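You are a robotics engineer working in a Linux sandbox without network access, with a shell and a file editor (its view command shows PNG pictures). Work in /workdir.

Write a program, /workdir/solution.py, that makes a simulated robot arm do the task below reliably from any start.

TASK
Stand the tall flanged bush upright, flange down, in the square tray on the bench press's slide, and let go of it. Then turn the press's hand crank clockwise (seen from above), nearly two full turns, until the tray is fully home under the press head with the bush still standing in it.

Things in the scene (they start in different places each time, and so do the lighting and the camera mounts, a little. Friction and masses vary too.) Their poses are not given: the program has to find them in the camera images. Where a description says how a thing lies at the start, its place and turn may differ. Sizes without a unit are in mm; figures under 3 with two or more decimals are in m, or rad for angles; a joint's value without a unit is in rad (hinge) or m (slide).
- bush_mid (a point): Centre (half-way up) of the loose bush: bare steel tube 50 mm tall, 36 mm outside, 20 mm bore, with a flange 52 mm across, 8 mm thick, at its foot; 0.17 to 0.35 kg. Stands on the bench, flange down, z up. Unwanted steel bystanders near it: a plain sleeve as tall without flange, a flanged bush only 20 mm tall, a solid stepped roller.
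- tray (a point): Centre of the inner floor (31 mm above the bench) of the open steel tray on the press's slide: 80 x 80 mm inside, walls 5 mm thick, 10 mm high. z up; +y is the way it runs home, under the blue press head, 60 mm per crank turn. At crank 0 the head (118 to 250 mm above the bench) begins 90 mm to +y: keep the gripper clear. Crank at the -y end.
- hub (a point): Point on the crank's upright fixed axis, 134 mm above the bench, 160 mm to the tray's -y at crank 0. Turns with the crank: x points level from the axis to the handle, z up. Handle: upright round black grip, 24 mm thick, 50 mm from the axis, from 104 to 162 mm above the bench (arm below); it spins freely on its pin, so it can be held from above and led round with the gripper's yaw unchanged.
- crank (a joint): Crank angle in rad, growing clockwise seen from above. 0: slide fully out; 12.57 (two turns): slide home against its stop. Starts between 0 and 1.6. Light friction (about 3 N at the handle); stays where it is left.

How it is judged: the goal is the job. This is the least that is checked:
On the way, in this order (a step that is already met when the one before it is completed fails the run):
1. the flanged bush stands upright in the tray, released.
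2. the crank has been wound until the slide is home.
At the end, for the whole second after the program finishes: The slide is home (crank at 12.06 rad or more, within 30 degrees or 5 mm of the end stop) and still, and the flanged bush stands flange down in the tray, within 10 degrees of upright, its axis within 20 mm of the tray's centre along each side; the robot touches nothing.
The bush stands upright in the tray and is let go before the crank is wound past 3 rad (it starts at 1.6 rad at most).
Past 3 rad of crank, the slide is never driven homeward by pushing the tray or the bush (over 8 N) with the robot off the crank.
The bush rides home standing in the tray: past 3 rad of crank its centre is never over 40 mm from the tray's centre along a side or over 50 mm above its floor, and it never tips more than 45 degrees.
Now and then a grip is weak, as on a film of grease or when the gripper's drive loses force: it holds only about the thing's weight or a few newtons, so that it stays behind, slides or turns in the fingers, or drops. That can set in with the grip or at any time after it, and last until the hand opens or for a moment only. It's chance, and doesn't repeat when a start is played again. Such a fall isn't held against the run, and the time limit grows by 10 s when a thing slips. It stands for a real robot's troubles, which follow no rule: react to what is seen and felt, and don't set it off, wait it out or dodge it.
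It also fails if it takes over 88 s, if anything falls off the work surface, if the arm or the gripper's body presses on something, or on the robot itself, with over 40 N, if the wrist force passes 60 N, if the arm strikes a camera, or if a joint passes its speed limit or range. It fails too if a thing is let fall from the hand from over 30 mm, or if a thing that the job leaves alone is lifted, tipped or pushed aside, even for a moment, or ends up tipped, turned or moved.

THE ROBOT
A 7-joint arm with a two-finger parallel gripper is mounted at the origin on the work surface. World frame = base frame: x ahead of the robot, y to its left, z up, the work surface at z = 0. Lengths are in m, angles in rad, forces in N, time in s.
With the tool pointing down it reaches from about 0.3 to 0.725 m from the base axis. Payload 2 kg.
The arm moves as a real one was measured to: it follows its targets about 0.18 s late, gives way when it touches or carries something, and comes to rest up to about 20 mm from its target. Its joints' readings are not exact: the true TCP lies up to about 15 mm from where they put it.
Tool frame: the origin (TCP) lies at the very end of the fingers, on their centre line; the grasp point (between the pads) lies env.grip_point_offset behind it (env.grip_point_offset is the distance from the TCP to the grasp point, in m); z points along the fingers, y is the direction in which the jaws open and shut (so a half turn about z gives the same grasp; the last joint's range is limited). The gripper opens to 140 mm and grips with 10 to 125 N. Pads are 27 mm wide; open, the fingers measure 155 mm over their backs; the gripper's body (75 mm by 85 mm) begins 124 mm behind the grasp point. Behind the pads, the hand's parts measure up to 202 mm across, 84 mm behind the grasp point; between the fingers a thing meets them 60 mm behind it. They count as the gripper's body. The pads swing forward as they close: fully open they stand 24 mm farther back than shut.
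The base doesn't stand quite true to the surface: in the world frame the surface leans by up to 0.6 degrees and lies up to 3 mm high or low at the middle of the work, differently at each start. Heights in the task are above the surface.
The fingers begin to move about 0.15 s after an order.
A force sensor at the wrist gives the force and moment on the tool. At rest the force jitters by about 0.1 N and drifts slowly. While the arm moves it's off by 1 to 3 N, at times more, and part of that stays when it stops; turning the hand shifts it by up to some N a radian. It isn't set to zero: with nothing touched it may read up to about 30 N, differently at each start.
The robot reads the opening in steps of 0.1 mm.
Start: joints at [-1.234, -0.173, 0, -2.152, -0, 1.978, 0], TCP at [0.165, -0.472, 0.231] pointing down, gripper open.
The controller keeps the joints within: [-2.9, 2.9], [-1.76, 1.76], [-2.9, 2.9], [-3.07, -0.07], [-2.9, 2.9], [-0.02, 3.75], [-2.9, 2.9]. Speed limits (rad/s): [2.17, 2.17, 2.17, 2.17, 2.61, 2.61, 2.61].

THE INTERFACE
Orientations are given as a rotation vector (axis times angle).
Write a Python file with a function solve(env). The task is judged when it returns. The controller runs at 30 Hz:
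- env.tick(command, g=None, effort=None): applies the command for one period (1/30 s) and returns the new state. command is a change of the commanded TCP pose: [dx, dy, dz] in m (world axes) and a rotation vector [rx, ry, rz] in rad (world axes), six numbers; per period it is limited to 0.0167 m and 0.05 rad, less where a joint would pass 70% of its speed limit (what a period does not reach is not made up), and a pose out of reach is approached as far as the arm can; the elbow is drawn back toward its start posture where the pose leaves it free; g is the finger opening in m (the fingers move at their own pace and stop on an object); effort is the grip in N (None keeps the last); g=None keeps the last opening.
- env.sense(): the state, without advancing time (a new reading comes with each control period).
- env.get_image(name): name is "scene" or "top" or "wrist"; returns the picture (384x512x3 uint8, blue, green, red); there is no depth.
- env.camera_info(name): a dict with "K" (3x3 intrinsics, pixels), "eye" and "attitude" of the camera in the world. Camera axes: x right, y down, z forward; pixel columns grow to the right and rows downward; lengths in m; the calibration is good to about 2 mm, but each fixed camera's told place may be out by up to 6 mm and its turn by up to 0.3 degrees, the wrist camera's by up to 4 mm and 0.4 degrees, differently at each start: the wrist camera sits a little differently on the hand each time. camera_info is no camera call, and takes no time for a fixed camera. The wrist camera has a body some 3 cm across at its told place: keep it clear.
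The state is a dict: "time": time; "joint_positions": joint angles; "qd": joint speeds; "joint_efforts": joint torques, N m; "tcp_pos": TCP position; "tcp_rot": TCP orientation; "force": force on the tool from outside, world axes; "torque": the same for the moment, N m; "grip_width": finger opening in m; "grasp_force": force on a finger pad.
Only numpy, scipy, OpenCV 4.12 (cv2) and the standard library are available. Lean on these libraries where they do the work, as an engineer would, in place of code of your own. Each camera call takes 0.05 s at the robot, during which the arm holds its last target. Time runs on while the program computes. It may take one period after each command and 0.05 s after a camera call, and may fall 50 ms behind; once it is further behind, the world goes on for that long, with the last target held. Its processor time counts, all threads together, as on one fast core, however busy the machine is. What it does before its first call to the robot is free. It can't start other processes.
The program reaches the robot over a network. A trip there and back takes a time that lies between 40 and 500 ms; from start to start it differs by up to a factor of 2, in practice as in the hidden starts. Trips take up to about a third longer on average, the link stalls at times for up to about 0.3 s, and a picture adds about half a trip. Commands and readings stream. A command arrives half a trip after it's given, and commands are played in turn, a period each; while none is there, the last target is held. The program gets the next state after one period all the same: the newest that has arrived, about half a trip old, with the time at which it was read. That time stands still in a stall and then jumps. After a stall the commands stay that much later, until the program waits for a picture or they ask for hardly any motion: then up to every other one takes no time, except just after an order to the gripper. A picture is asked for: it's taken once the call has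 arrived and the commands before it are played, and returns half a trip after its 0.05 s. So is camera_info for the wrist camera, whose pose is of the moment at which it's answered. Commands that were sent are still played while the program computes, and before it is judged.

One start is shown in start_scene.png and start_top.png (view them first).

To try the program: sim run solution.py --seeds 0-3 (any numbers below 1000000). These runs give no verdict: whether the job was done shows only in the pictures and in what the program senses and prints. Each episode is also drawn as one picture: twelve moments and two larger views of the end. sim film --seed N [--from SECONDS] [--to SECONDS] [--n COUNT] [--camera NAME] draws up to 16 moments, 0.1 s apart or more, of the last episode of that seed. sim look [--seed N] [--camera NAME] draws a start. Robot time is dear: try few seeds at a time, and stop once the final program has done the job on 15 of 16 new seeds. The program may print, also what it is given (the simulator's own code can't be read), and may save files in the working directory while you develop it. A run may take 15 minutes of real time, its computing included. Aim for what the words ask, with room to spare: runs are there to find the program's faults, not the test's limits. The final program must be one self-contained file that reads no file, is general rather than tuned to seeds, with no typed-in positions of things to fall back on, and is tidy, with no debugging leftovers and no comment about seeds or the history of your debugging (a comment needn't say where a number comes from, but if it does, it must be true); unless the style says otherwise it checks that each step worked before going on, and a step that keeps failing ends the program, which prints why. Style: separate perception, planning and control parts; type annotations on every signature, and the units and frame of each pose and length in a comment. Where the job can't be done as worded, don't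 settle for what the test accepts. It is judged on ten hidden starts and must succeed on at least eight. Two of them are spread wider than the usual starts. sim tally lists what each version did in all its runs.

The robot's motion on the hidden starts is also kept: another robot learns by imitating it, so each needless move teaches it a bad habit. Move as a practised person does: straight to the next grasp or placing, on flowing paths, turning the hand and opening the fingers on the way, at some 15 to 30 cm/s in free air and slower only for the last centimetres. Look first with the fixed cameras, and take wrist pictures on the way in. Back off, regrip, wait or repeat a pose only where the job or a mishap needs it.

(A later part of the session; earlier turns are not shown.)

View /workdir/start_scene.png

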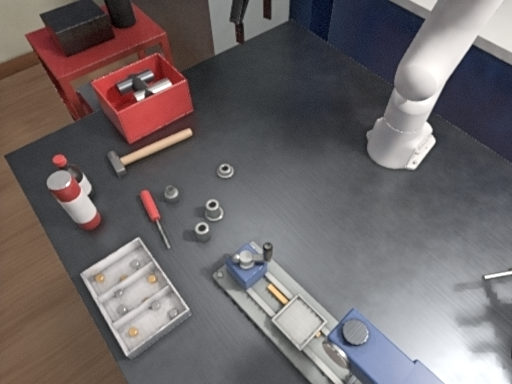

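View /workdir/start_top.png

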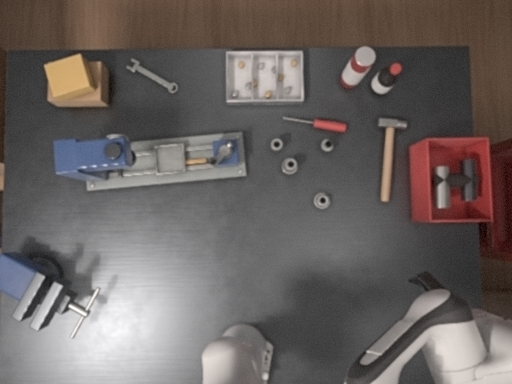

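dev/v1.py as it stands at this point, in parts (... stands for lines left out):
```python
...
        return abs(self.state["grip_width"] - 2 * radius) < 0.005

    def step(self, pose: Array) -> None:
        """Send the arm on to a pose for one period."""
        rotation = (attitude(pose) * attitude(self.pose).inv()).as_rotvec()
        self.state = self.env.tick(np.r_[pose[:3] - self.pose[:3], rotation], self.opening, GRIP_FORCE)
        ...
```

```bash
cd /workdir; cat > dev/src.py <<'E'
"""Stand the flanged bush in the press's tray, then wind the slide home.

Units are m, rad, N and s. Poses are in the world (robot base) frame unless a comment names
another. The press frame has its origin on the bench under the crank's axis, y along the slide
toward the head, and z up. The wrist camera measures in the world frame as the joint readings
put it, so the arm's own position error drops out of a reach toward what it has seen.
"""
from __future__ import annotations

from collections import deque
from dataclasses import dataclass, replace
from functools import cached_property
from typing import Any, Callable

import cv2
import numpy as np
from scipy import ndimage, optimize, signal
from scipy.spatial.transform import Rotation

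cv2.setNumThreads(1)
Array = np.ndarray
UP = np.array([0.0, 0.0, 1.0])

# The bush and its look-alikes, m.
BUSH_HEIGHT, SHORT_BUSH_HEIGHT, FLANGE_HEIGHT = 0.050, 0.020, 0.008
BORE_RADIUS, TUBE_RADIUS, FLANGE_RADIUS, CHAMFER = 0.010, 0.018, 0.026, 0.0008
# A toppled bush rests on its flange's rim and its top's rim.
LYING_DIP = np.arctan2(FLANGE_RADIUS - TUBE_RADIUS, BUSH_HEIGHT - FLANGE_HEIGHT)  # of its axis, rad
LYING_HOLD, LYING_HEIGHT = 0.032, 0.021  # where it is held: m from its foot, m above the bench

# The press: m in the press frame, rad.
TRAY_OUT, TRAY_FLOOR, TRAY_RIM, TRAY_HALF = 0.160, 0.031, 0.041, 0.040  # y at crank 0; z; z; inside
PLATE_HALF, PLATE_END, PLATE_TOP = 0.070, -0.055, 0.012  # x; y; z
SLIDE_PER_RAD = 0.060 / (2 * np.pi)
CRANK_RADIUS, HANDLE_RADIUS, HANDLE_TOP = 0.050, 0.012, 0.162
HANDLE_BEARING = 3.92  # of the handle from the x axis, at crank 0
CRANK_LATEST_START, CRANK_HOME = 1.6, 4 * np.pi

# The square of bench that is searched, which covers the arm's reach ahead: m, world.
REACH_CENTRE, REACH_HALF_SIZE = np.array([0.35, 0.0, 0.0]), 0.5


class StepFailed(Exception):
    """A step of the job cannot be completed; the message says why."""


def wrap(angle: float) -> float:
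    """The same angle (rad) within a half turn of zero."""
    return float((angle + np.pi) % (2 * np.pi) - np.pi)


def level(bearing: float | Array) -> Array:
    """Level unit vectors at bearings (rad) from the x axis."""
    return np.stack([np.cos(bearing), np.sin(bearing), np.zeros_like(bearing, float)], axis=-1)


def bearing_of(vector: Array) -> float:
    """Bearing (rad) of a vector from the x axis, seen from above."""
    return float(np.arctan2(vector[1], vector[0]))


def level_distance(a: Array, b: Array) -> Array:
    """Distance (m) between points, or poses, seen from above."""
    return np.linalg.norm(a[..., :2] - b[..., :2], axis=-1)


def turn(rotation_vector: Any) -> Array:
    """Rotation matrix of a rotation vector (rad)."""
    return cv2.Rodrigues(np.asarray(rotation_vector, float))[0]


# ==========================================================================================
# Perception
# ==========================================================================================

@dataclass
class View:
    """A picture and the camera that took it."""
    image: Array  # blue, green, red
    intrinsics: Array  # pixels
    eye: Array  # m, world
    axes: Array  # camera axes as columns, world
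    hand: Array | None = None  # wrist pictures only: per pixel, 1 where the hand is in the way

    def project(self, points: Array) -> Array:
        """Pixels (column, row) of points (m, world)."""
        rays = (points - self.eye) @ (self.axes @ self.intrinsics.T)
        return rays[..., :2] / rays[..., 2:]

    def sees(self, pixels: Array) -> Array:
        """Which pixels lie inside the picture and clear of the hand."""
        inside = ((pixels > 3) & (pixels < np.array(self.image.shape[1::-1]) - 4)).all(axis=-1)
        return inside if self.hand is None else inside & (sample(self.hand, pixels[None])[0] == 0)

    def pixel_size(self, point: Array) -> float:
        """Length (m) that a pixel spans at a point (m, world)."""
        return float(np.linalg.norm(point - self.eye) / self.intrinsics[0, 0])

    def levelled(self, centre: Array) -> View:
        """The picture as if taken straight down from the same eye, about centre (m, world)."""
        size = 400  # pixels
        view = View(self.image, self.intrinsics.copy(), self.eye, np.diag([1.0, -1.0, -1.0]))
        view.intrinsics[:2, 2] += size / 2 - view.project(centre)
        warp = view.intrinsics @ view.axes.T @ self.axes @ np.linalg.inv(self.intrinsics)
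        view.image = cv2.warpPerspective(self.image, warp, (size, size), borderMode=cv2.BORDER_REPLICATE)
        return view

    @cached_property
    def colour(self) -> Array:
        return cv2.GaussianBlur(self.image.astype(np.float32), (0, 0), 0.7)

    @cached_property
    def grey(self) -> Array:
        return cv2.cvtColor(self.colour, cv2.COLOR_BGR2GRAY)

    @cached_property
    def blueness(self) -> Array:
        """About 0.15 on the press's blue paint, 0 on grey things, negative on brass."""
        blue, _, red = cv2.split(self.colour)
        ratio = (blue - red) / (blue + red + 20)
        return ratio - np.median(ratio[::4, ::4])

    @cached_property
    def clutter_distance(self) -> Array:
        """Per pixel, the pixels to the nearest thing brighter or more coloured than the bench."""
        small = cv2.resize(self.image, None, fx=0.25, fy=0.25, interpolation=cv2.INTER_AREA)
        excess = self.colour - cv2.resize(cv2.medianBlur(small, 21), self.image.shape[1::-1])
        thing = (excess.mean(axis=2) > 25) | (np.abs(excess[..., 0] - excess[..., 2]) > 25)
        return cv2.distanceTransform((~thing).astype(np.uint8), cv2.DIST_L2, 3)

    @cached_property
    def tensor(self) -> Array:
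        """Colour structure tensor (xx, xy, yy) per pixel."""
        dx, dy = (cv2.Sobel(self.colour, -1, i, 1 - i, scale=1 / 8) for i in (1, 0))
        mean = np.full((1, 3), 1 / 3, np.float32)
        return cv2.merge([cv2.transform(product, mean) for product in (dx * dx, dx * dy, dy * dy)])

    def contrast(self, pixels: Array, normals: Array) -> Array:
        """Grey levels per pixel across edges with normals (n, 2) at pixels (m, n, 2)."""
        nx, ny = normals.T.astype(np.float32)
        tensor = sample(self.tensor, pixels)
        squared = tensor[..., 0] * (nx * nx) + tensor[..., 1] * (2 * nx * ny) + tensor[..., 2] * (ny * ny)
        return np.sqrt(np.maximum(squared, 0))

    def evidence(self, pixels: Array, normals: Array) -> Array:
        """The contrast squashed into 0 to 1, so that a few glints do not outvote a whole edge."""
        contrast = self.contrast(pixels, normals)
        return contrast / (contrast + 8)


def sample(layer: Array, pixels: Array) -> Array:
    """Values of a picture layer at a 2-D array of pixels; zero outside the picture."""
    return cv2.remap(layer, pixels.astype(np.float32), None, cv2.INTER_LINEAR)


def level_grid(centre: Array, half_size: float, step: float) -> Array:
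    """Level square grid of points (m), indexed [x, y], round a centre."""
    ticks = step * np.arange(-round(half_size / step), round(half_size / step) + 1)
    x, y = np.meshgrid(ticks, ticks, indexing="ij")
    return centre + np.dstack([x, y, np.zeros_like(x)])


def strongest_peaks(response: Array, grid: Array, count: int) -> Array:
    """Bench points (m, world) under the highest separate maxima of a response over a grid."""
    peaks = response == ndimage.maximum_filter(response, 13)
    return grid[peaks][np.argsort(-response[peaks])[:count]] * [1, 1, 0]


# ---- Outlines: arrays of edge samples, one per row: point (m), then unit tangent ----------

def line(start: Any, end: Any, count: int) -> Array:
    start, span = np.asarray(start, float), np.subtract(end, start)
    points = start + np.outer((np.arange(count) + 0.5) / count, span)
    return np.hstack([points, np.tile(span / np.linalg.norm(span), (count, 1))])


def circle(centre: Any, radius: float, count: int) -> Array:
    bearings = np.arange(count) * 2 * np.pi / count
    return np.hstack([centre + radius * level(bearings), level(bearings + np.pi / 2)])


def square(half_side: float, height: float, per_side: int) -> Array:
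    corners = half_side * np.sqrt(2) * level(np.pi / 4 + np.arange(5) * np.pi / 2) + height * UP
    return np.vstack([line(a, b, per_side) for a, b in zip(corners, corners[1:])])


def placed(outline: Array, origin: Any, axes: Array) -> Array:
    """An outline given in a frame with this origin (m) and these axes, in the outer frame."""
    return np.hstack([outline[:, :3] @ axes.T + origin, outline[:, 3:] @ axes.T])


def imaged(view: View, outline: Array) -> tuple[Array, Array]:
    """Pixels and unit picture normals of an outline (world)."""
    pixels = view.project(outline[:, :3])
    along = view.project(outline[:, :3] + 1e-4 * outline[:, 3:]) - pixels
    return pixels, along[:, ::-1] * [1, -1] / np.linalg.norm(along, axis=1, keepdims=True)


def shift_scores(view: View, outline: Array, shifts: Array) -> Array:
    """Mean edge evidence under an outline (world) for each level shift (m, world) of it."""
    pixels, normals = imaged(view, outline)
    slopes = [(view.project(outline[:, :3] + 0.01 * axis) - pixels) / 0.01 for axis in np.eye(3)[:2]]
    moved = np.float32(shifts[:, :2]) @ np.float32(slopes).reshape(2, -1)
    return view.evidence(np.float32(pixels) + moved.reshape(len(shifts), -1, 2), normals).mean(axis=1)


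def best_shift(view: View, outline: Array, span: float) -> tuple[Array, float]:
    """The level shift (m, world), up to span, that best lays an outline on edges; its score."""
    outline = outline[view.sees(view.project(outline[:, :3]))]
    if len(outline) < 10:
        return np.zeros(3), 0.0
    shifts = level_grid(np.zeros(3), span, 1.4 * view.pixel_size(outline[0, :3])).reshape(-1, 3)
    scores = shift_scores(view, outline, shifts)
    return shifts[scores.argmax()], float(scores.max())


def fit_outline(view: View, model: Callable[[Array], Array], guess: Array, spread: Array,
                span: float) -> tuple[Array, float]:
    """Fit a model's outline (world) to a picture's edges.

    The parameters begin with x and y (m, world), which are first searched within span; spread
    is how far each may be expected to move from there. Returns the parameters and the support:
    the share of the visible outline that lies on an edge.
    """
    start = guess.astype(float)
    start[:2] += best_shift(view, model(start), span)[0][:2]
    change, support = np.zeros(len(start)), 0.0  # change is in units of spread
    for reach in (4, 3, 2):  # pixels
        pixels, normals = imaged(view, model(start + change * spread))
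        offsets = np.arange(-reach - 1, reach + 2)
        profile = view.contrast(pixels + offsets[:, None, None] * normals, normals)
        peak = 1 + (profile * np.exp(-0.5 * (offsets[:, None] / reach) ** 2))[1:-1].argmax(axis=0)
        before, at, after = (profile[peak + i, np.arange(len(peak))] for i in (-1, 0, 1))
        seen = view.sees(pixels)
        found = seen & (at > np.maximum(np.maximum(before, after), 3))
        if found.sum() < 10:
            return guess, 0.0
        offset = offsets[peak] + 0.5 * (before - after) / np.minimum(before - 2 * at + after, -1e-6)
        edges = pixels + offset[:, None] * normals

        def misfit(trial: Array) -> Array:
            apart = view.project(model(start + trial * spread)[:, :3]) - edges
            return np.r_[(apart * normals).sum(axis=1)[found], 0.7 * trial]

        result = optimize.least_squares(misfit, change, loss="cauchy", f_scale=reach / 3, max_nfev=4)
        change = result.x
        support = (np.abs(result.fun[:found.sum()]) < 1.2).sum() / seen.sum()
    return start + change * spread, float(support)


# ---- The press ----------------------------------------------------------------------------

@dataclass(frozen=True)
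class Press:
    origin: Array  # of the press frame: m, world
    heading: float  # of the press frame's x axis: rad, world
    crank: float  # rad
    lean: Array  # rad about the world's x and y

    @cached_property
    def axes(self) -> Array:
        return turn([*self.lean, 0]) @ turn(self.heading * UP)

    def world(self, local: Any) -> Array:
        """Points (m, press frame) in the world."""
        return self.origin + np.asarray(local) @ self.axes.T

    @property
    def tray(self) -> Array:
        """Centre of the tray's floor: m, world."""
        return self.world([0, TRAY_OUT + SLIDE_PER_RAD * self.crank, TRAY_FLOOR])

    def off_tray(self, point: Array) -> float:
        """How far (m) a point (m, world) is from the tray's centre along either side."""
        return float(np.abs((point - self.tray) @ self.axes)[:2].max())

    def handle(self, height: float) -> Array:
        """Point of the handle's axis at a height (m) above the bench: m, world."""
        return self.world(CRANK_RADIUS * level(HANDLE_BEARING - self.crank) + height * UP)

    def ground(self, point: Array) -> float:
        """Height (m, world) of the tray's floor, the base plate or the bench under a point."""
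        x, y, _ = (point - self.origin) @ self.axes
        if self.off_tray(point) < TRAY_HALF:
            return float(self.tray[2])
        return float(self.origin[2] + (PLATE_TOP if abs(x) < PLATE_HALF and y > PLATE_END else 0))


# Outlines in the press frame; the tray's is about its centre, the crank's has the handle on +x.
BASE_OUTLINE = np.vstack([
    *(line((x, PLATE_END, PLATE_TOP), (x, 0.260, PLATE_TOP), 30) for x in (-PLATE_HALF, PLATE_HALF)),
    line((-PLATE_HALF, PLATE_END, PLATE_TOP), (PLATE_HALF, PLATE_END, PLATE_TOP), 20),
    square(0.036, 0.076, 12),  # gearbox
    circle(0.107 * UP, 0.0154, 20)])  # boss on the crank's axis
HEAD_OUTLINE = np.vstack([
    *(line((x, 0.250, 0.236), (x, 0.370, 0.236), 10) for x in (-0.035, 0.035)),
    line((-0.035, 0.250, 0.236), (0.035, 0.250, 0.236), 8)])
TRAY_OUTLINE = np.vstack([square(TRAY_HALF + 0.005, TRAY_RIM, 12), square(TRAY_HALF, TRAY_RIM, 10)])
CRANK_OUTLINE = np.vstack([
    *(line((0.016, y, 0.103), (0.040, y, 0.103), 6) for y in (-0.009, 0.009)),  # arm
    circle((-0.0215, 0, 0.099), 0.011, 12)[3:10],  # counterweight
    circle((CRANK_RADIUS, 0, 0.156), 0.011, 18)])  # top of the handle


def crank_outline(crank: float) -> Array:
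    """Outline of the crank at an angle (rad), in the press frame."""
    return placed(CRANK_OUTLINE, 0, turn((HANDLE_BEARING - crank) * UP))


def fit_press(view: View, guess: Press, span: float, crank_known: bool) -> Press | None:
    """The press as a picture shows it, within span (m) of a guess; None if it is not there."""
    def press_of(p: Array) -> Press:
        return Press(p[:3], p[3], p[4], p[5:])

    def model(p: Array) -> Array:
        press = press_of(p)
        tray = TRAY_OUTLINE + [0, TRAY_OUT + SLIDE_PER_RAD * press.crank, 0, 0, 0, 0]
        rest = [tray, crank_outline(press.crank)] if crank_known else [HEAD_OUTLINE]
        return placed(np.vstack([BASE_OUTLINE, *rest]), press.origin, press.axes)

    start = np.r_[guess.origin, guess.heading, guess.crank, guess.lean]
    height, lean = (0.0003, 0.003) if view.hand is None else (0.008, 0.01)  # m, rad
    fitted, support = fit_outline(view, model, start, np.array([0.005, 0.005, height, 0.03, 0.1, lean, lean]), span)
    log("press", press_of(fitted), fitted[:3] - guess.origin, support)  # DEV
    return press_of(fitted) if support > 0.4 else None


def read_crank(views: list[View], press: Press, low: float, high: float) -> Press:
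    """The press with the crank angle, between low and high (rad), that the pictures show."""
    angles = np.arange(low, high, 0.04)
    outline = placed(np.vstack([crank_outline(angle) for angle in angles]), press.origin, press.axes)
    bearings = level(HANDLE_BEARING - angles)[:, None]
    handle = press.world(CRANK_RADIUS * bearings + np.outer([0.125, 0.14, 0.15], UP))
    arm = press.world(np.array([[0.02], [0.025], [0.03]]) * bearings + 0.103 * UP)
    scores = np.zeros(len(angles))
    for view in views:
        pixels, normals = imaged(view, outline)
        scores += view.evidence(pixels[None], normals).reshape(len(angles), -1).mean(axis=1)
        dark, bright = (sample(view.grey, view.project(points)).mean(axis=1) for points in (handle, arm))
        scores += 0.3 * (bright - dark) / (bright + dark + 20)
    return replace(press, crank=float(angles[scores.argmax()]))


def press_heading(top: View, origin: Array) -> float:
    """Rough heading (rad) of a press at origin (m, world), from its blue head and brass rack."""
    headings = np.radians(np.arange(-180, 180))
    across, along = level(headings)[:, None], level(headings + np.pi / 2)[:, None]
    head = np.hstack([origin + x * across + y * along + 0.236 * UP
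                      for x in (-0.03, 0, 0.03) for y in np.arange(0.26, 0.42, 0.02)])
    rack = np.hstack([origin - 0.015 * across + y * along + 0.02 * UP for y in (0.08, 0.09, 0.10, 0.11)])
    head_blue, rack_blue = (sample(top.blueness, top.project(p)).mean(axis=1) for p in (head, rack))
    return float(headings[(head_blue - 0.3 * rack_blue).argmax()])


def find_press(top: View) -> Press:
    """The press in the top picture, found by its blue gearbox; its crank angle is not read."""
    step = 0.004
    grid = level_grid(REACH_CENTRE + 0.07 * UP, REACH_HALF_SIZE, step)
    radius = np.linalg.norm(level_grid(np.zeros(3), 0.068, step), axis=2)
    gearbox, around = (radius > 0.022) & (radius < 0.040), (radius > 0.054) & (radius < 0.066)
    blue = sample(top.blueness, top.project(grid)).clip(0, 0.15)
    response = cv2.filter2D(blue, -1, gearbox / gearbox.sum() - 2 * around / around.sum())
    trials = [Press(origin, heading, 0.0, np.zeros(2)) for origin in strongest_peaks(response, grid, 4)
              for heading in press_heading(top, origin) + np.arange(-0.1, 0.11, 0.02)]
    fixed = np.vstack([BASE_OUTLINE, HEAD_OUTLINE])
    best = max(trials, key=lambda trial: best_shift(top, placed(fixed, trial.origin, trial.axes), 0.012)[1])
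    press = fit_press(top, best, 0.012, crank_known=False)
    if press is None:
        raise StepFailed("the top camera does not show the press")
    return press


# ---- The bush and its bystanders ----------------------------------------------------------

def match_part(view: View, foot: Array, height: float, flange_radius: float,
               span: float) -> tuple[float, Array]:
    """Correlate a drawing of an upright bored part (m) with the picture, within span (m) of
    foot (m, world). Returns the best correlation and the foot that gives it."""
    step, half_size = 0.002, 0.044
    centre = foot + 0.025 * UP
    rays = level_grid(centre, half_size, step) - view.eye
    radii = np.array([level_distance(view.eye + rays * (foot[2] + z - view.eye[2]) / rays[..., 2:], foot)
                      for z in np.linspace(height, FLANGE_HEIGHT, 7)])
    drawing = np.select(  # bore, top face, side, flange; else bench
        [radii[0] < BORE_RADIUS, radii[0] < TUBE_RADIUS, radii.min(axis=0) < TUBE_RADIUS,
         radii[-1] < flange_radius], [0.1, 0.8, 0.45, 0.7], 0.3)
    drawing = cv2.GaussianBlur(drawing.astype(np.float32), (0, 0), 1.2)
    picture = sample(view.grey, view.project(level_grid(centre, half_size + span, step)))
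    near = (np.minimum(radii[0] - TUBE_RADIUS, radii[-1] - FLANGE_RADIUS) < 0.007).astype(np.float32)
    match = cv2.matchTemplate(picture, drawing, cv2.TM_CCOEFF_NORMED, mask=near)
    match[~(np.abs(match) <= 1)] = 0  # blank picture
    return float(match.max()), level_grid(foot, span, step).reshape(-1, 3)[match.argmax()]


def find_parts(top: View, scene: View) -> list[Array]:
    """Feet (m, world) of the loose round parts, the likeliest to be the tall bush first."""
    step = 0.003
    grid = level_grid(REACH_CENTRE + 0.03 * UP, REACH_HALF_SIZE, step)
    radius = np.linalg.norm(level_grid(np.zeros(3), 0.03, step), axis=2)
    ring = np.select([radius < 0.009, radius < 0.021], [0.1, 0.8], 0.35).astype(np.float32)
    response = cv2.matchTemplate(sample(top.grey, top.project(grid)),
                                 cv2.GaussianBlur(ring, (0, 0), 1), cv2.TM_CCOEFF_NORMED)
    shapes = [(BUSH_HEIGHT, FLANGE_RADIUS), (SHORT_BUSH_HEIGHT, FLANGE_RADIUS), (BUSH_HEIGHT, TUBE_RADIUS)]
    ranked = []
    for spot in strongest_peaks(np.pad(response, len(ring) // 2), grid, 8):
        above = [match_part(top, spot, *shape, 0.008) for shape in shapes]
        if max(score for score, _ in above) > 0.58:
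            tall, short, sleeve = (2 * score + match_part(scene, foot, *shape, 0.006)[0]
                                   for (score, foot), shape in zip(above, shapes))
            ranked.append((1.5 * tall - max(short, sleeve), above[0][1]))
    if not ranked:
        raise StepFailed("the fixed cameras show no bush")
    log("ranks", np.sort([r[0] for r in ranked])[::-1])  # DEV
    return [foot for _, foot in sorted(ranked, key=lambda entry: -entry[0])]


def standing_outline(view: View, foot: Array) -> Array:
    """Outline (about its foot) of the bush standing at foot (m, world), less what its tube hides."""
    rims = np.vstack([circle(FLANGE_HEIGHT * UP, FLANGE_RADIUS - CHAMFER, 40),
                      circle(FLANGE_HEIGHT * UP, TUBE_RADIUS, 24)])
    sight = view.eye - foot - rims[:, :3]
    rises = np.linspace(0.2, 1, 5)[:, None, None] * (BUSH_HEIGHT - FLANGE_HEIGHT)
    passing = level_distance(rims[:, :3] + sight * rises / sight[:, 2:], np.zeros(3)).min(axis=0)
    return np.vstack([circle(BUSH_HEIGHT * UP, BORE_RADIUS + CHAMFER, 24),
                      circle(BUSH_HEIGHT * UP, TUBE_RADIUS - CHAMFER, 36),
                      rims[passing > TUBE_RADIUS + 0.0005]])


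def lying_outline() -> Array:
    """Outline of the toppled bush, about the ground under its hold, its top end toward +x."""
    rims = [circle(z * UP, radius, 32)[9:24] for z, radius in
            ((0, FLANGE_RADIUS), (FLANGE_HEIGHT, FLANGE_RADIUS), (BUSH_HEIGHT, TUBE_RADIUS))]
    sides = [line((0, side * radius, low), (0, side * radius, high), count) for side in (-1, 1)
             for radius, low, high, count in ((TUBE_RADIUS, 0.012, BUSH_HEIGHT, 13),
                                              (FLANGE_RADIUS, 0, FLANGE_HEIGHT, 4))]
    about_hold = placed(np.vstack(rims + sides), -LYING_HOLD * UP, np.eye(3))
    return placed(about_hold, LYING_HEIGHT * UP, turn([0, np.pi / 2 + LYING_DIP, 0]))


@dataclass(frozen=True)
class Bush:
    foot: Array  # m, world; of a toppled bush, the ground under its hold
    lying: float | None = None  # if toppled, the bearing from its flange to its top: rad, world


def fit_bush(view: View, guess: Bush, span: float) -> tuple[Bush, float]:
    """The bush in a wrist picture, within span (m) of a guess, and the fit's support."""
    outline = standing_outline(view, guess.foot) if guess.lying is None else lying_outline()
    spread = np.array([0.005, 0.005, 0.008, 1e-6] if guess.lying is None else [0.005, 0.005, 0.002, 0.15])
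    fitted, support = fit_outline(view, lambda p: placed(outline, p[:3], turn(p[3] * UP)),
                                  np.r_[guess.foot, guess.lying or 0.0], spread, span)
    log("bush", fitted, fitted[:3] - guess.foot, support)  # DEV
    return Bush(fitted[:3], None if guess.lying is None else float(fitted[3])), support


def search_bush(view: View, near: Array, press: Press, bystanders: list[Array]) -> Bush | None:
    """The bush, standing or toppled, in a wrist picture of where it was lost (m, world)."""
    centre = np.r_[near[:2], press.ground(near)]
    flat = view.levelled(centre)
    grid = level_grid(np.zeros(3), 0.13, 0.002)
    shifts = grid.reshape(-1, 3)
    allowed = level_distance(centre + shifts, press.origin) > 0.045
    for foot in bystanders:
        allowed &= level_distance(centre + shifts, foot) > 0.03
    trials = []
    for lying in [None, *np.arange(0, 2 * np.pi, np.pi / 16)]:
        outline = standing_outline(flat, centre) if lying is None else lying_outline()
        scores = allowed * shift_scores(flat, placed(outline, centre, turn((lying or 0.0) * UP)), shifts)
        foot = centre + shifts[scores.argmax()]
        foot[2] = press.ground(foot)
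        foot[:2] = view.eye[:2] + (foot - view.eye)[:2] * (view.eye[2] - foot[2]) / (view.eye[2] - centre[2])
        trials.append((scores.max(), Bush(foot, lying)))
    shortlist = trials[:1] + sorted(trials[1:], key=lambda trial: -trial[0])[:4]
    log("shortlist", [(round(float(s), 2), b.lying) for s, b in shortlist])  # DEV
    bush, support = max((fit_bush(view, guess, 0.004) for _, guess in shortlist), key=lambda fit: fit[1])
    return bush if support > BUSH_SUPPORT else None


BUSH_SUPPORT = 0.5


@dataclass(frozen=True)
class Bench:
    """What the fixed cameras showed at the start."""
    top: View
    scene: View
    press: Press
    parts: list[Array]  # feet: m, world; the likeliest to be the bush first

    def shifted(self, shift: Array) -> Bench:
        """The same with everything moved by shift (m, world)."""
        top, scene = (replace(view, eye=view.eye + shift) for view in (self.top, self.scene))
        press = replace(self.press, origin=self.press.origin + shift)
        return Bench(top, scene, press, [foot + shift for foot in self.parts])

    def clutter_room(self, points: Array) -> Array:
        """Distance (m) that the two views prove between points (m, n, 3) and anything else."""
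        return np.max([sample(view.clutter_distance, view.project(points)) * view.pixel_size(points[0, 0])
                       for view in (self.top, self.scene)], axis=0)


def survey(top: View, scene: View) -> Bench:
    """Find the press and the parts, all as the top camera puts them."""
    press = find_press(top)
    in_scene = fit_press(scene, press, 0.022, crank_known=False)
    if in_scene is not None:
        scene = replace(scene, eye=scene.eye + press.origin - in_scene.origin)
    press = read_crank([top, scene], press, -0.1, CRANK_LATEST_START + 0.15)
    return Bench(top, scene, press, find_parts(top, scene))


# ==========================================================================================
# Planning
# ==========================================================================================

# A pose is [x, y, z, yaw, pitch]: the TCP (m, world), the bearing of the tool's x axis (rad),
# and the hand's lean from upright toward that bearing (rad). A leg is a pose and the speed
# (m/s) at which to go there.
Leg = tuple[Array, float]

PERIOD, BLEND = 1 / 30, 0.45  # s: of control; over which corners, starts and stops are rounded
FREE_SPEED, NEAR_SPEED, TOUCH_SPEED, FEEL_SPEED = 0.28, 0.15, 0.06, 0.03  # m/s
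TURN_SPEED, CRANK_SPEED = 1.2, 2.8  # rad/s
WRIST_SWING = 2.6  # greatest yaw from the arm's own bearing, rad
BUSH_GRASP, BUSH_LOOK = 0.023, 0.100  # TCP above the bush's foot, m
HANDLE_GRASP, SAFE_HEIGHT = 0.124, 0.195  # TCP above the bench: on the handle, and clear of it, m
CARRY_HEIGHT, CARRY_RADIUS = 0.080, 0.165  # bush's foot above the bench; from the crank's axis, m

# Points on the outside of the hand, opened for a grasp: m, tool frame.
HAND_FLANKS = np.array(
    [(x, side * y, -back) for x in (-0.014, 0, 0.014) for side in (-1, 1)
     for y, back in ((0.044, 0), (0.046, 0.025), (0.052, 0.06), (0.085, 0.10), (0.09, 0.14))]
    + [(x, y, -back) for x in (-0.04, 0.04) for y in (-0.045, 0.045) for back in (0.14, 0.19, 0.25)]
    + [(-0.09, 0, -0.215)]  # camera
    + [(x, y, -0.33) for x in (-0.06, 0.06) for y in (-0.06, 0.06)])  # wrist


def pose_at(point: Array, yaw: float, pitch: float = 0.0) -> Array:
    return np.r_[point, yaw, pitch]


def raised(pose: Array, rise: float) -> Array:
    """The pose higher by rise (m)."""
    return pose + [0, 0, rise, 0, 0]


def attitude(pose: Array) -> Rotation:
    """The tool's orientation (world) at a pose."""
    return Rotation.from_euler("ZYX", [pose[3], pose[4], np.pi])


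def backed_off(pose: Array, distance: float) -> Array:
    """The pose drawn back along the fingers by a distance (m)."""
    return pose - np.r_[attitude(pose).apply(distance * UP), 0, 0]


def press_yaw(press: Press) -> float:
    """Yaw (rad) for work at the press: jaws across the slide, wrist camera away from the head."""
    return wrap(press.heading + np.pi / 2)


def trajectory(start: Array, legs: list[Leg]) -> Array:
    """One pose per period along the legs, smoothly from rest to rest."""
    poses = np.array([start, *(pose for pose, _ in legs)])
    steps = np.diff(poses, axis=0)
    durations = np.maximum(np.linalg.norm(steps[:, :3], axis=1) / [speed for _, speed in legs],
                           np.linalg.norm(steps[:, 3:], axis=1) / TURN_SPEED)
    knots = np.r_[0, np.cumsum(durations + 1e-6)]
    window = signal.windows.hann(round(BLEND / PERIOD) + 2)[1:-1]
    times = PERIOD * np.arange(2 - len(window), np.ceil(knots[-1] / PERIOD) + len(window))
    return np.column_stack([np.convolve(np.interp(times, knots, column), window / window.sum(), "valid")
                            for column in poses.T])


def travel_legs(start: Array, goal: Array, height: float) -> list[Leg]:
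    """To a goal pose, doing the crossing and the turning at a height (m, world) or above it."""
    if level_distance(start, goal) < 0.04 and np.abs(goal - start)[3:].max() < 0.3:
        return [(raised(start, max(goal[2] - start[2], 0)), FREE_SPEED), (goal, FREE_SPEED)]
    short_of_goal = (start - goal)[:2] * min(0.25, 0.08 / (level_distance(start, goal) + 1e-6))
    via = np.r_[goal[:2] + short_of_goal, max(height, goal[2]), goal[3:]]
    return [(pose, FREE_SPEED) for pose in (raised(start, max(height - start[2], 0)), via, goal)]


def hand_room(bench: Bench, bystanders: list[Array], poses: list[Array]) -> tuple[Array, Array]:
    """For each pose, the open hand's clearance (m) from the press and the bystanders (their feet:
    m, world), and a figure of merit (m) that also counts the other clutter in the pictures."""
    press = bench.press
    points = np.array([pose[:3] + attitude(pose).apply(HAND_FLANKS) for pose in poses])
    posts = [(foot, FLANGE_RADIUS, BUSH_HEIGHT) for foot in bystanders]  # foot (world), radius, height
    posts += [(press.origin, 0.05, 0.11), (press.handle(0), HANDLE_RADIUS, HANDLE_TOP)]
    posts += [(press.world([0, y, 0]), 0.05, 0.25) for y in (0.29, 0.33, 0.37, 0.41)]  # head
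    posts += [(press.tray - TRAY_FLOOR * UP, 0.055, TRAY_RIM)]
    clearance = np.min([np.maximum(level_distance(points, foot) - radius, points[..., 2] - foot[2] - height)
                        for foot, radius, height in posts], axis=(0, 2))
    return clearance, clearance.clip(max=0.03) + 0.7 * bench.clutter_room(points).min(axis=1).clip(max=0.015)


def roomiest(bench: Bench, bystanders: list[Array], poses: list[Array], costs: Any) -> int:
    """Index of the pose with the best room for the hand, less its cost (m)."""
    clearance, merit = hand_room(bench, bystanders, poses)
    best = int(np.argmax(merit - costs))
    log("room", poses[best], clearance[best], merit[best])  # DEV
    if clearance[best] < 0:
        raise StepFailed("there is no room for the hand round the bush")
    return best


def standing_grasp(bench: Bench, bystanders: list[Array], foot: Array, handy_yaw: float) -> Array:
    """Pose for taking the bush that stands at foot (m, world), near handy_yaw (rad) if there is room."""
    yaws = bearing_of(foot) + np.arange(-WRIST_SWING, WRIST_SWING, 0.05)
    poses = [pose_at(foot + BUSH_GRASP * UP, yaw) for yaw in yaws]
    return poses[roomiest(bench, bystanders, poses, 0.003 * np.abs(yaws - handy_yaw))]


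def lying_grasp(bush: Bush, side: int, lean: float) -> Array:
    """Pose for taking a toppled bush, leaning (rad) toward its top end, which lies to the tool's
    +x (side 1) or -x (side -1)."""
    arm_bearing = bearing_of(bush.foot)
    yaw = arm_bearing + wrap(bearing_of(side * level(bush.lying)) - arm_bearing)
    return backed_off(pose_at(bush.foot + LYING_HEIGHT * UP, yaw, side * lean), -0.007)


def choose_lying_grasp(bench: Bench, bystanders: list[Array], bush: Bush) -> tuple[int, float]:
    """Side and lean for lying_grasp: the more lean, the more fully the bush can be righted."""
    options = [(side, lean) for side in (-1, 1) for lean in (0.5, 0.25, 0.0)
               if abs(lying_grasp(bush, side, lean)[3] - bearing_of(bush.foot)) < WRIST_SWING]
    costs = [0.004 * side - 0.02 * lean for side, lean in options]
    return options[roomiest(bench, bystanders, [lying_grasp(bush, *option) for option in options], costs)]


def righting_pose(bench: Bench, bystanders: list[Array], grasp: Array, side: int) -> Array:
    """Pose that sets a bush taken by lying_grasp on its flange, on a bare patch of bench. The
    hand then lies over, across the arm's reach; the last few degrees are left to gravity."""
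    pitch = float(np.clip(grasp[4] - side * (np.pi / 2 + LYING_DIP), -1.15, 1.25))
    spots = np.array([radius * level(bearing) for radius in np.arange(0.36, 0.53, 0.04)
                      for bearing in np.arange(-1.0, 0.7, 0.1)]) + bench.press.origin[2] * UP
    bare = bench.clutter_room(spots[None])[0].clip(max=0.08)
    poses, costs = [], []
    for spot, room in zip(spots, bare):
        for swing in (-1.7, 1.7):
            yaw = bearing_of(spot) + wrap(swing + (np.pi if pitch < 0 else 0))
            poses.append(backed_off(pose_at(spot + LYING_HOLD * UP, yaw, pitch), -0.007))
            costs.append(0.02 * level_distance(spot, grasp) + 0.002 * abs(yaw - grasp[3]) - room)
    return poses[roomiest(bench, bystanders, poses, costs)]


def carry_legs(start: Array, press: Press, goal: Array) -> list[Leg]:
    """From the grasp at start up to the goal's height, then round the crank to the goal pose."""
    first, last = bearing_of(start[:3] - press.origin), bearing_of(goal[:3] - press.origin)
    radius = level_distance(start, press.origin)
    lead_in = np.arccos(CARRY_RADIUS / radius) if radius > CARRY_RADIUS else 0.4  # to the circle, rad
    anticlockwise = (last - first) % (2 * np.pi)
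    ways = []
    for sweep in (anticlockwise, anticlockwise - 2 * np.pi):
        swept = np.sign(sweep) * np.linspace(min(lead_in, abs(sweep)), abs(sweep), 12)[:-1]
        arc = press.origin + CARRY_RADIUS * level(first + swept)
        points = np.vstack([start[:3], arc, goal[:3]])
        points[:, 2] = goal[2]
        along = np.r_[0, np.cumsum(level_distance(points[1:], points[:-1]))]
        reach = level_distance(arc, np.zeros(3))
        awkward = max(0.34 - reach.min(), reach.max() - 0.68, 0)  # m beyond comfortable reach
        ways.append((along[-1] + 20 * awkward, points, along))
    _, points, along = min(ways, key=lambda way: way[0])
    yaws = np.interp(along, [0, 0.85 * along[-1] + 1e-6], [start[3], goal[3]])
    return [(pose_at(point, yaw), FREE_SPEED if i else NEAR_SPEED)
            for i, (point, yaw) in enumerate(zip(points, yaws))]


def set_down_legs(down: Array) -> list[Leg]:
    """Down to the pose at which a held thing should touch, and slowly on to feel for it."""
    return [(raised(down, 0.028), NEAR_SPEED), (raised(down, -0.006), TOUCH_SPEED),
            (raised(down, -0.04), FEEL_SPEED)]


# ==========================================================================================
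# Control
# ==========================================================================================

OPENING, WIDE_OPENING = 0.070, 0.140  # m
PAD_GIVE = 0.003  # by which a firm grip reads narrower than the thing, m
GRIP_FORCE, TOUCH_FORCE, BLOCKED_FORCE, KNOCK_FORCE = 60.0, 3.0, 9.0, 28.0  # N
SETTLE_TIME = 0.27  # for the arm to follow a small move, s
CRANK_GIVE = 0.003  # how fast the cranking circle yields to a side load, m/s per N


class Arm:
    """Streams poses to the robot and reads its senses.

    Joint friction and sag leave the TCP some millimetres off its target. That offset, the trim,
    is learnt while the hand moves slowly in free air and is taken off every pose that is sent.
    """

    def __init__(self, env: Any) -> None:
        self.env = env
        self.state = env.sense()
        tool = Rotation.from_rotvec(self.state["tcp_rot"])
        camera = env.camera_info("wrist")
        trip = np.clip(env.sense()["time"] - self.state["time"], 0.1, 0.6)  # s
        self.lens = camera["K"]
        self.mount_eye = tool.inv().apply(camera["eye"] - self.position)  # m, tool frame
        self.mount_axes = tool.inv() * Rotation.from_rotvec(camera["attitude"])
        self.lag = round((trip + SETTLE_TIME) / PERIOD)  # from an order to its reading, periods
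        self.stalled = self.backlog = 0  # periods: of the link's present stall; added to the lag
        self.pose = pose_at(self.position, bearing_of(tool.as_matrix()[:, 0]))  # wanted
        self.sent = self.pose.copy()  # wanted, less the trim
        self.trim = np.zeros(3)  # m, world
        self.history: deque[Array] = deque(maxlen=60)  # wanted and sent positions: m, world
        self.opening = float(self.state["grip_width"])  # as ordered, m
        self.force_zero = self.state["force"]  # N, world
        self.take_stock()

    @property
    def position(self) -> Array:
        """The TCP as last read: m, world."""
        return np.asarray(self.state["tcp_pos"])

    @property
    def force(self) -> Array:
        """Force on the tool (N, world) since it was last zeroed."""
        return self.state["force"] - self.force_zero

    def pushed(self, limit: float) -> bool:
        """Whether the force on the tool passes a limit (N)."""
        return bool(np.linalg.norm(self.force) > limit)

    def holds(self, radius: float) -> bool:
        """Whether the fingers stand apart by the width of a round thing of this radius (m)."""
        return bool(abs(self.state["grip_width"] + PAD_GIVE - 2 * radius) < 0.005)

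    def take_stock(self) -> None:
        """With the arm at rest and touching nothing: go on from where it really is."""
        self.pose = np.r_[self.position, self.pose[3:]]
        self.trim = self.position - self.sent[:3]
        self.force_zero = self.state["force"]
        self.backlog = 0
        self.history.extend([np.array([self.pose[:3], self.sent[:3]])] * self.history.maxlen)

    def step(self, pose: Array) -> None:
        """Send the arm on to a pose for one period."""
        sent = np.r_[pose[:3] - self.trim, pose[3:]]
        rotation = (attitude(sent) * attitude(self.sent).inv()).as_rotvec()
        before = self.state["time"]
        self.state = self.env.tick(np.r_[sent[:3] - self.sent[:3], rotation], self.opening, GRIP_FORCE)
        self.stalled = 0 if self.state["time"] > before else self.stalled + 1
        self.backlog = max(self.backlog, self.stalled)
        self.pose, self.sent = pose, sent
        self.history.append(np.array([pose[:3], sent[:3]]))
        log("trace", pose, self.trim.copy(), self.position, self.force, self.state["grip_width"], self.state["grasp_force"])  # DEV

    def learn_trim(self) -> None:
        """Compare the reading with what was sent one lag ago, along the axes that have been calm."""
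        recent = np.array(self.history)[-(self.lag + self.backlog + 5):]
        travel = np.ptp(recent[:, 0], axis=0)  # m
        across = np.hypot(*travel[:2])
        if across > 0.06:  # a long move leaves friction in a new state
            self.trim[:2] *= 0.85
        elif not self.stalled and not self.pushed(4):
            calm = np.exp(-(np.array([across, across, travel[2]]) / [0.025, 0.025, 0.008]) ** 2)
            offset = self.position - recent[:10, 1].mean(axis=0)
            self.trim = (self.trim + 0.08 * calm * (offset - self.trim)).clip(-0.03, 0.03)

    def move(self, legs: list[Leg], stop: Callable[[], bool] = lambda: False) -> bool:
        """Follow the legs; False if stop() cut the move short."""
        knock = max(KNOCK_FORCE, np.linalg.norm(self.force) + 10)
        for pose in trajectory(self.pose, legs):
            stride = pose - self.pose
            self.step(pose)
            self.learn_trim()
            if self.pushed(knock):
                self.yield_to_contact()
                raise StepFailed("the hand ran into something")
            if stop():
                for share in (0.5, 0.2):
                    self.step(self.pose + share * stride)
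                return False
        return True

    def wait(self, seconds: float, until: Callable[[], bool] = lambda: False, trim: bool = False) -> bool:
        """Hold the pose, learning the trim if asked; True as soon as until() is met."""
        for _ in range(round(seconds / PERIOD)):
            if until():
                return True
            self.step(self.pose)
            if trim:
                self.learn_trim()
        return False

    def yield_to_contact(self) -> None:
        """Bring the target back to where the hand is, so that it stops pushing."""
        start, here = self.pose, np.r_[self.position, self.pose[3:]]
        count = 4 + int(np.linalg.norm(here - start) / 0.012)
        for i in range(count):
            self.step(start + (i + 1) / count * (here - start))

    def reach(self, legs: list[Leg]) -> bool:
        """Follow the legs to a grasp; True once the TCP is there without having touched anything."""
        def blocked() -> bool:
            return self.pushed(BLOCKED_FORCE)

        def arrived() -> bool:
            miss = attitude(self.pose).inv().apply(self.position - self.pose[:3])  # m, tool frame
            return bool(np.linalg.norm(miss / [0.005, 0.008, 0.007]) < 1)

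        there = self.move(legs, blocked) and self.wait(4.0, lambda: arrived() or blocked(), trim=True)
        log("reach", there, attitude(self.pose).inv().apply(self.position - self.pose[:3]), self.trim, self.force)  # DEV
        return there and not blocked()

    def set_down(self, down: Array) -> bool:
        """Lower the held bush toward a pose until something bears it; False if that is not felt."""
        bearing_force = deque([0.0] * 3, maxlen=3)  # N

        def ended() -> bool:
            bearing_force.append(self.force[2])
            return min(bearing_force) > TOUCH_FORCE or not self.holds(TUBE_RADIUS)

        self.move(set_down_legs(down), ended)
        log("down", self.position - down[:3], self.pose[2] - down[2], self.force)  # DEV
        return min(bearing_force) > TOUCH_FORCE and self.holds(TUBE_RADIUS)

    def grip(self, radius: float) -> bool:
        """Close the fingers; True once they press firmly on a round thing of this radius (m)."""
        def firm() -> bool:
            return bool(self.state["grasp_force"] > GRIP_FORCE / 2)

        self.opening = 0.0
        self.wait(2.0, lambda: firm() or self.state["grip_width"] < 2 * radius + 0.002)
        self.wait(0.4 + PERIOD * self.backlog, firm)
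        log("grip", self.state["grip_width"], self.state["grasp_force"], self.force, attitude(self.pose).inv().apply(self.position - self.pose[:3]))  # DEV
        return firm() and self.holds(radius)

    def release(self) -> None:
        """Stop pushing, open the fingers and wait until they have begun to part."""
        width = min(self.state["grip_width"] + 0.004, OPENING - 0.003)
        self.opening = OPENING
        if self.pushed(TOUCH_FORCE):
            self.yield_to_contact()
        if not self.wait(2.5, lambda: self.state["grip_width"] > width):
            raise StepFailed("the fingers do not open")

    def fixed_view(self, name: str) -> View:
        image, camera = self.env.get_image(name), self.env.camera_info(name)
        return View(image, camera["K"], camera["eye"], turn(camera["attitude"]))

    def look(self) -> View:
        """A wrist picture, taken as the arm comes to rest."""
        self.wait(SETTLE_TIME)
        image = self.env.get_image("wrist")
        self.state = self.env.sense()
        log("look", self.position - self.pose[:3], self.position - self.sent[:3], np.abs(self.state["qd"]).max(), self.backlog)  # DEV
        self.take_stock()
        tool = Rotation.from_rotvec(self.state["tcp_rot"])
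        return View(image, self.lens, self.position + tool.apply(self.mount_eye),
                    (tool * self.mount_axes).as_matrix(), self.hand_mask(image))

    def hand_mask(self, image: Array) -> Array:
        """Pixels of a wrist picture that the fingers, and a bush in them, may cover."""
        view = View(image, self.lens, self.mount_eye, self.mount_axes.as_matrix())  # tool frame
        inner = self.state["grip_width"] / 2 - 0.002
        blocks = [(-0.016, side * inner, side * 0.2) for side in (-1, 1)]  # from x on, y to y: m
        blocks += [(-0.034, -0.029, 0.029)] if self.holds(TUBE_RADIUS) else []
        mask = np.zeros(image.shape[:2], np.uint8)
        for x, y0, y1 in blocks:
            corners = np.array([(x, y0, 0), (x, y1, 0), (0.2, y1, 0), (0.2, y0, 0)])
            cv2.fillConvexPoly(mask, view.project(corners).astype(np.int32), 1)
        return mask

    def wind(self, press: Press) -> float:
        """Lead the gripped handle clockwise until the end stop is felt or the handle is lost.

        The arm is soft, so its target runs ahead of the handle along the tangent, and the circle
        gives way to any force that does not turn the crank. Returns the angle reached (rad).
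        """
        zero = press.heading + HANDLE_BEARING  # the handle's bearing at crank 0: rad, world
        throw = CRANK_RADIUS * level(zero - press.crank)
        hub = self.position - throw  # m, world
        centre, radius = self.pose[:3] - throw, CRANK_RADIUS  # of the target's circle: m, world
        led = reached = press.crank  # rad
        rate, lead = 0.0, 0.0  # rad/s; m along the tangent
        drags = [0.0]  # N against the turning
        while self.holds(HANDLE_RADIUS) and not self.pushed(KNOCK_FORCE) and lead < 0.05:
            rate = min(rate + 5 * PERIOD, CRANK_SPEED, np.sqrt(8 * max(CRANK_HOME - led, 0)))
            led += rate * PERIOD
            lead += 0.25 * (0.012 + 0.12 * rate * CRANK_RADIUS - lead) if rate else FEEL_SPEED * PERIOD
            self.trim[:2] *= 0.95
            target = centre + radius * level(zero - led) + lead * level(zero - led - np.pi / 2)
            self.step(np.r_[target, self.pose[3:]])

            reached += wrap(zero - bearing_of(self.position - hub) - reached)
            outward = level(zero - reached)
            strain = 0.0 if self.stalled else self.force @ outward  # N
            centre = centre + CRANK_GIVE * PERIOD * (strain * outward + 0.5 * self.force[2] * UP)
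            radius += 0.3 * CRANK_GIVE * PERIOD * strain
            drags.append(self.force @ level(zero - reached + np.pi / 2))
            log("wind", led, reached, lead, radius, *(centre - hub), strain, drags[-1], self.force[2], self.state["grip_width"], self.state["grasp_force"])  # DEV
            if not rate and reached > CRANK_HOME - 0.35 and min(drags[-3:]) > np.median(drags) + 2.5:
                break
        log("wound", led, reached, lead, np.median(drags), drags[-1], self.state["grip_width"])  # DEV
        return reached


# ==========================================================================================
# The job
# ==========================================================================================

TRIES = 5


class Job:
    """The steps of the job, each checked before the next, and the recovery from a slip."""

    def __init__(self, env: Any) -> None:
        self.arm = Arm(env)
        self.bench = survey(self.arm.fixed_view("top"), self.arm.fixed_view("scene"))
        self.bystanders: list[Array] = []  # feet: m, world
        self.last_seen = np.zeros(3)  # the bush: m, world

    @property
    def press(self) -> Press:
        return self.bench.press

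    def travel(self, goal: Array) -> None:
        """Take the empty hand to a pose."""
        self.arm.move(travel_legs(self.arm.pose, goal, self.press.origin[2] + SAFE_HEIGHT))

    def sight(self, guess: Bush, hover: Array, span: float) -> Bush | None:
        """Bring the hand to a pose over the bush and measure the bush, within span (m) of a guess."""
        self.arm.opening = OPENING
        self.travel(hover)
        bush, support = fit_bush(self.arm.look(), guess, span)
        return bush if support > BUSH_SUPPORT else None

    def sight_standing(self, foot: Array, handy_yaw: float, span: float) -> Bush | None:
        """As sight, for a bush expected to stand at foot (m, world), with the hand turned to take it."""
        grasp = standing_grasp(self.bench, self.bystanders, foot, handy_yaw)
        return self.sight(Bush(foot), raised(grasp, BUSH_LOOK - BUSH_GRASP), span)

    def identify_bush(self) -> Bush:
        """Go to the likeliest part, make sure that it is the bush, and align the bench with it."""
        for index, foot in enumerate(self.bench.parts[:3]):
            self.bystanders = self.bench.parts[:index] + self.bench.parts[index + 1:]
            bush = self.sight_standing(foot, 0.4 * press_yaw(self.press), 0.034)
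            if bush is not None and abs(bush.foot[2] - foot[2]) < 0.02:
                self.bench = self.bench.shifted(bush.foot - foot)
                self.bystanders = self.bench.parts[:index] + self.bench.parts[index + 1:]
                return bush
        raise StepFailed("none of the parts is the tall flanged bush")

    def sight_press(self, view: View, span: float, crank_doubt: float = 0.0) -> None:
        """Update the press from a wrist picture; it may be off by span (m) and crank_doubt (rad)."""
        press: Press | None = self.press
        if crank_doubt:
            press = fit_press(view, self.press, span, crank_known=False)
            if press is not None:
                press = read_crank([view], press, press.crank - crank_doubt, press.crank + crank_doubt)
                span = 0.002
        press = press and fit_press(view, press, span, crank_known=True)
        if press is None:
            raise StepFailed("the wrist camera does not show the press")
        self.bench = replace(self.bench, press=press)

    def lost_bush(self) -> bool:
        """Whether the bush has left the hand; notes where it was last held."""
        self.last_seen = self.arm.position
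        return not self.arm.holds(TUBE_RADIUS)

    def take_to_tray(self, bush: Bush) -> bool:
        """From over the standing bush: take it, carry it to the tray, set it down and let go."""
        arm = self.arm
        self.last_seen = bush.foot
        grasp = pose_at(bush.foot + BUSH_GRASP * UP, arm.pose[3])
        if not (arm.reach([(raised(grasp, 0.055), NEAR_SPEED), (grasp, NEAR_SPEED)]) and arm.grip(TUBE_RADIUS)):
            arm.release()
            return False
        hang = attitude(arm.pose).inv().apply(bush.foot - arm.position) * [1, 0, 1]  # foot: m, tool frame

        over_tray = pose_at(self.press.tray + (CARRY_HEIGHT - TRAY_FLOOR + hang[2]) * UP, press_yaw(self.press))
        if not arm.move(carry_legs(arm.pose, self.press, over_tray), self.lost_bush):
            return False
        view = arm.look()
        if self.lost_bush():
            return False
        self.sight_press(view, 0.024)
        felt = arm.set_down(pose_at(self.press.tray - attitude(arm.pose).apply(hang), arm.pose[3]))
        if not felt:
            print("The bush was not felt to land; looking whether it has.")
        arm.release()
        return True

    def bush_in_tray(self) -> bool:
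        """Look at the tray and the crank on the way to the handle; True if the bush stands in the tray."""
        lookout = pose_at(self.press.world([-0.012, 0.065, SAFE_HEIGHT]), press_yaw(self.press))
        self.arm.opening = OPENING
        self.arm.move([(raised(self.arm.pose, max(self.press.tray[2] + 0.09 - self.arm.pose[2], 0)), FREE_SPEED),
                       (lookout, FREE_SPEED)])
        view = self.arm.look()
        self.sight_press(view, 0.02, crank_doubt=0.6)
        bush, support = fit_bush(view, Bush(self.press.tray), 0.02)
        self.last_seen = self.press.tray
        return support > BUSH_SUPPORT and self.press.off_tray(bush.foot) < TRAY_HALF - FLANGE_RADIUS + 0.002

    def find_lost_bush(self) -> Bush:
        """Look down on where the bush was last, with the fingers out of the way."""
        for height in (0.22, 0.30):  # TCP above the bench, m
            self.arm.opening = WIDE_OPENING
            self.travel(pose_at(np.r_[self.last_seen[:2], self.press.origin[2] + height], self.arm.pose[3]))
            bush = search_bush(self.arm.look(), self.last_seen, self.press, self.bystanders)
            if bush is not None:
                self.last_seen = bush.foot
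                return bush
        raise StepFailed("the bush has fallen and cannot be found")

    def right_bush(self, guess: Bush) -> None:
        """Take the toppled bush and stand it on a bare patch of bench."""
        arm = self.arm
        side, lean = choose_lying_grasp(self.bench, self.bystanders, guess)
        bush = self.sight(guess, backed_off(lying_grasp(guess, side, lean), 0.10), 0.012)
        if bush is None:
            return
        grasp = lying_grasp(bush, side, lean)
        grasp[3] = arm.pose[3] + wrap(grasp[3] - arm.pose[3])
        if not (arm.reach([(backed_off(grasp, 0.06), NEAR_SPEED), (grasp, TOUCH_SPEED)]) and arm.grip(TUBE_RADIUS)):
            arm.release()
            return
        down = righting_pose(self.bench, self.bystanders, grasp, side)
        clear = self.press.origin[2] + SAFE_HEIGHT + 0.02
        if not arm.move(travel_legs(arm.pose, raised(down, 0.07), clear), self.lost_bush):
            return
        arm.wait(SETTLE_TIME + PERIOD * arm.lag)
        arm.take_stock()
        arm.set_down(down)
        self.last_seen = arm.position
        arm.release()
        arm.move([(raised(backed_off(arm.pose, 0.02), 0.08), NEAR_SPEED)])

    def load_tray(self) -> None:
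        """Get the bush standing in the tray, released."""
        bush: Bush | None = self.identify_bush()
        for _ in range(TRIES):
            if bush is not None and self.take_to_tray(bush):
                if self.bush_in_tray():
                    return
            elif bush is not None and level_distance(self.last_seen, bush.foot) < 0.02:
                print("The bush stayed behind; taking it again.")
                bush = self.sight_standing(bush.foot, self.arm.pose[3], 0.025)
                continue
            print("The bush is not in the hand or the tray; looking for it.")
            found, bush = self.find_lost_bush(), None
            if found.lying is not None:
                self.right_bush(found)
            elif self.press.off_tray(found.foot) < TRAY_HALF and self.bush_in_tray():
                return
            else:
                bush = self.sight_standing(found.foot, self.arm.pose[3], 0.015)
        raise StepFailed(f"the bush is not standing in the tray after {TRIES} tries")

    def wind_home(self) -> None:
        """Wind the slide to its stop and leave the hand clear above the crank."""
        arm = self.arm
        for _ in range(TRIES):
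            grasp = pose_at(self.press.handle(HANDLE_GRASP), press_yaw(self.press))
            over = raised(grasp, SAFE_HEIGHT - HANDLE_GRASP)
            if arm.reach([(over, FREE_SPEED), (grasp, NEAR_SPEED)]) and arm.grip(HANDLE_RADIUS):
                self.bench = replace(self.bench, press=replace(self.press, crank=arm.wind(self.press)))
            arm.release()
            arm.move([(raised(arm.pose, over[2] - arm.pose[2]), FREE_SPEED)])
            self.sight_press(arm.look(), 0.014, crank_doubt=2.8)
            if self.press.crank > CRANK_HOME - 0.15:
                return
            print(f"The crank stands at {self.press.crank:.2f} rad; taking the handle again.")
        raise StepFailed(f"the slide is not home after {TRIES} tries")


def solve(env: Any) -> None:
    try:
        job = Job(env)
        job.load_tray()
        job.wind_home()
        print(f"Done: the bush was seen standing in the tray, and the crank is at {job.press.crank:.2f} rad.")
    except StepFailed as failure:
        print(f"Stopped: {failure}.")
E
cat > dev/mk.sh <<'E'
#!/bin/bash
cd /workdir; cat dev/src.py dev/wrap_tail.py $1 > dev/run.py; grep -v '# DEV$' dev/src.py > solution.py
E
chmod +x dev/mk.sh; dev/mk.sh; sim run dev/run.py --seeds 5-10
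```

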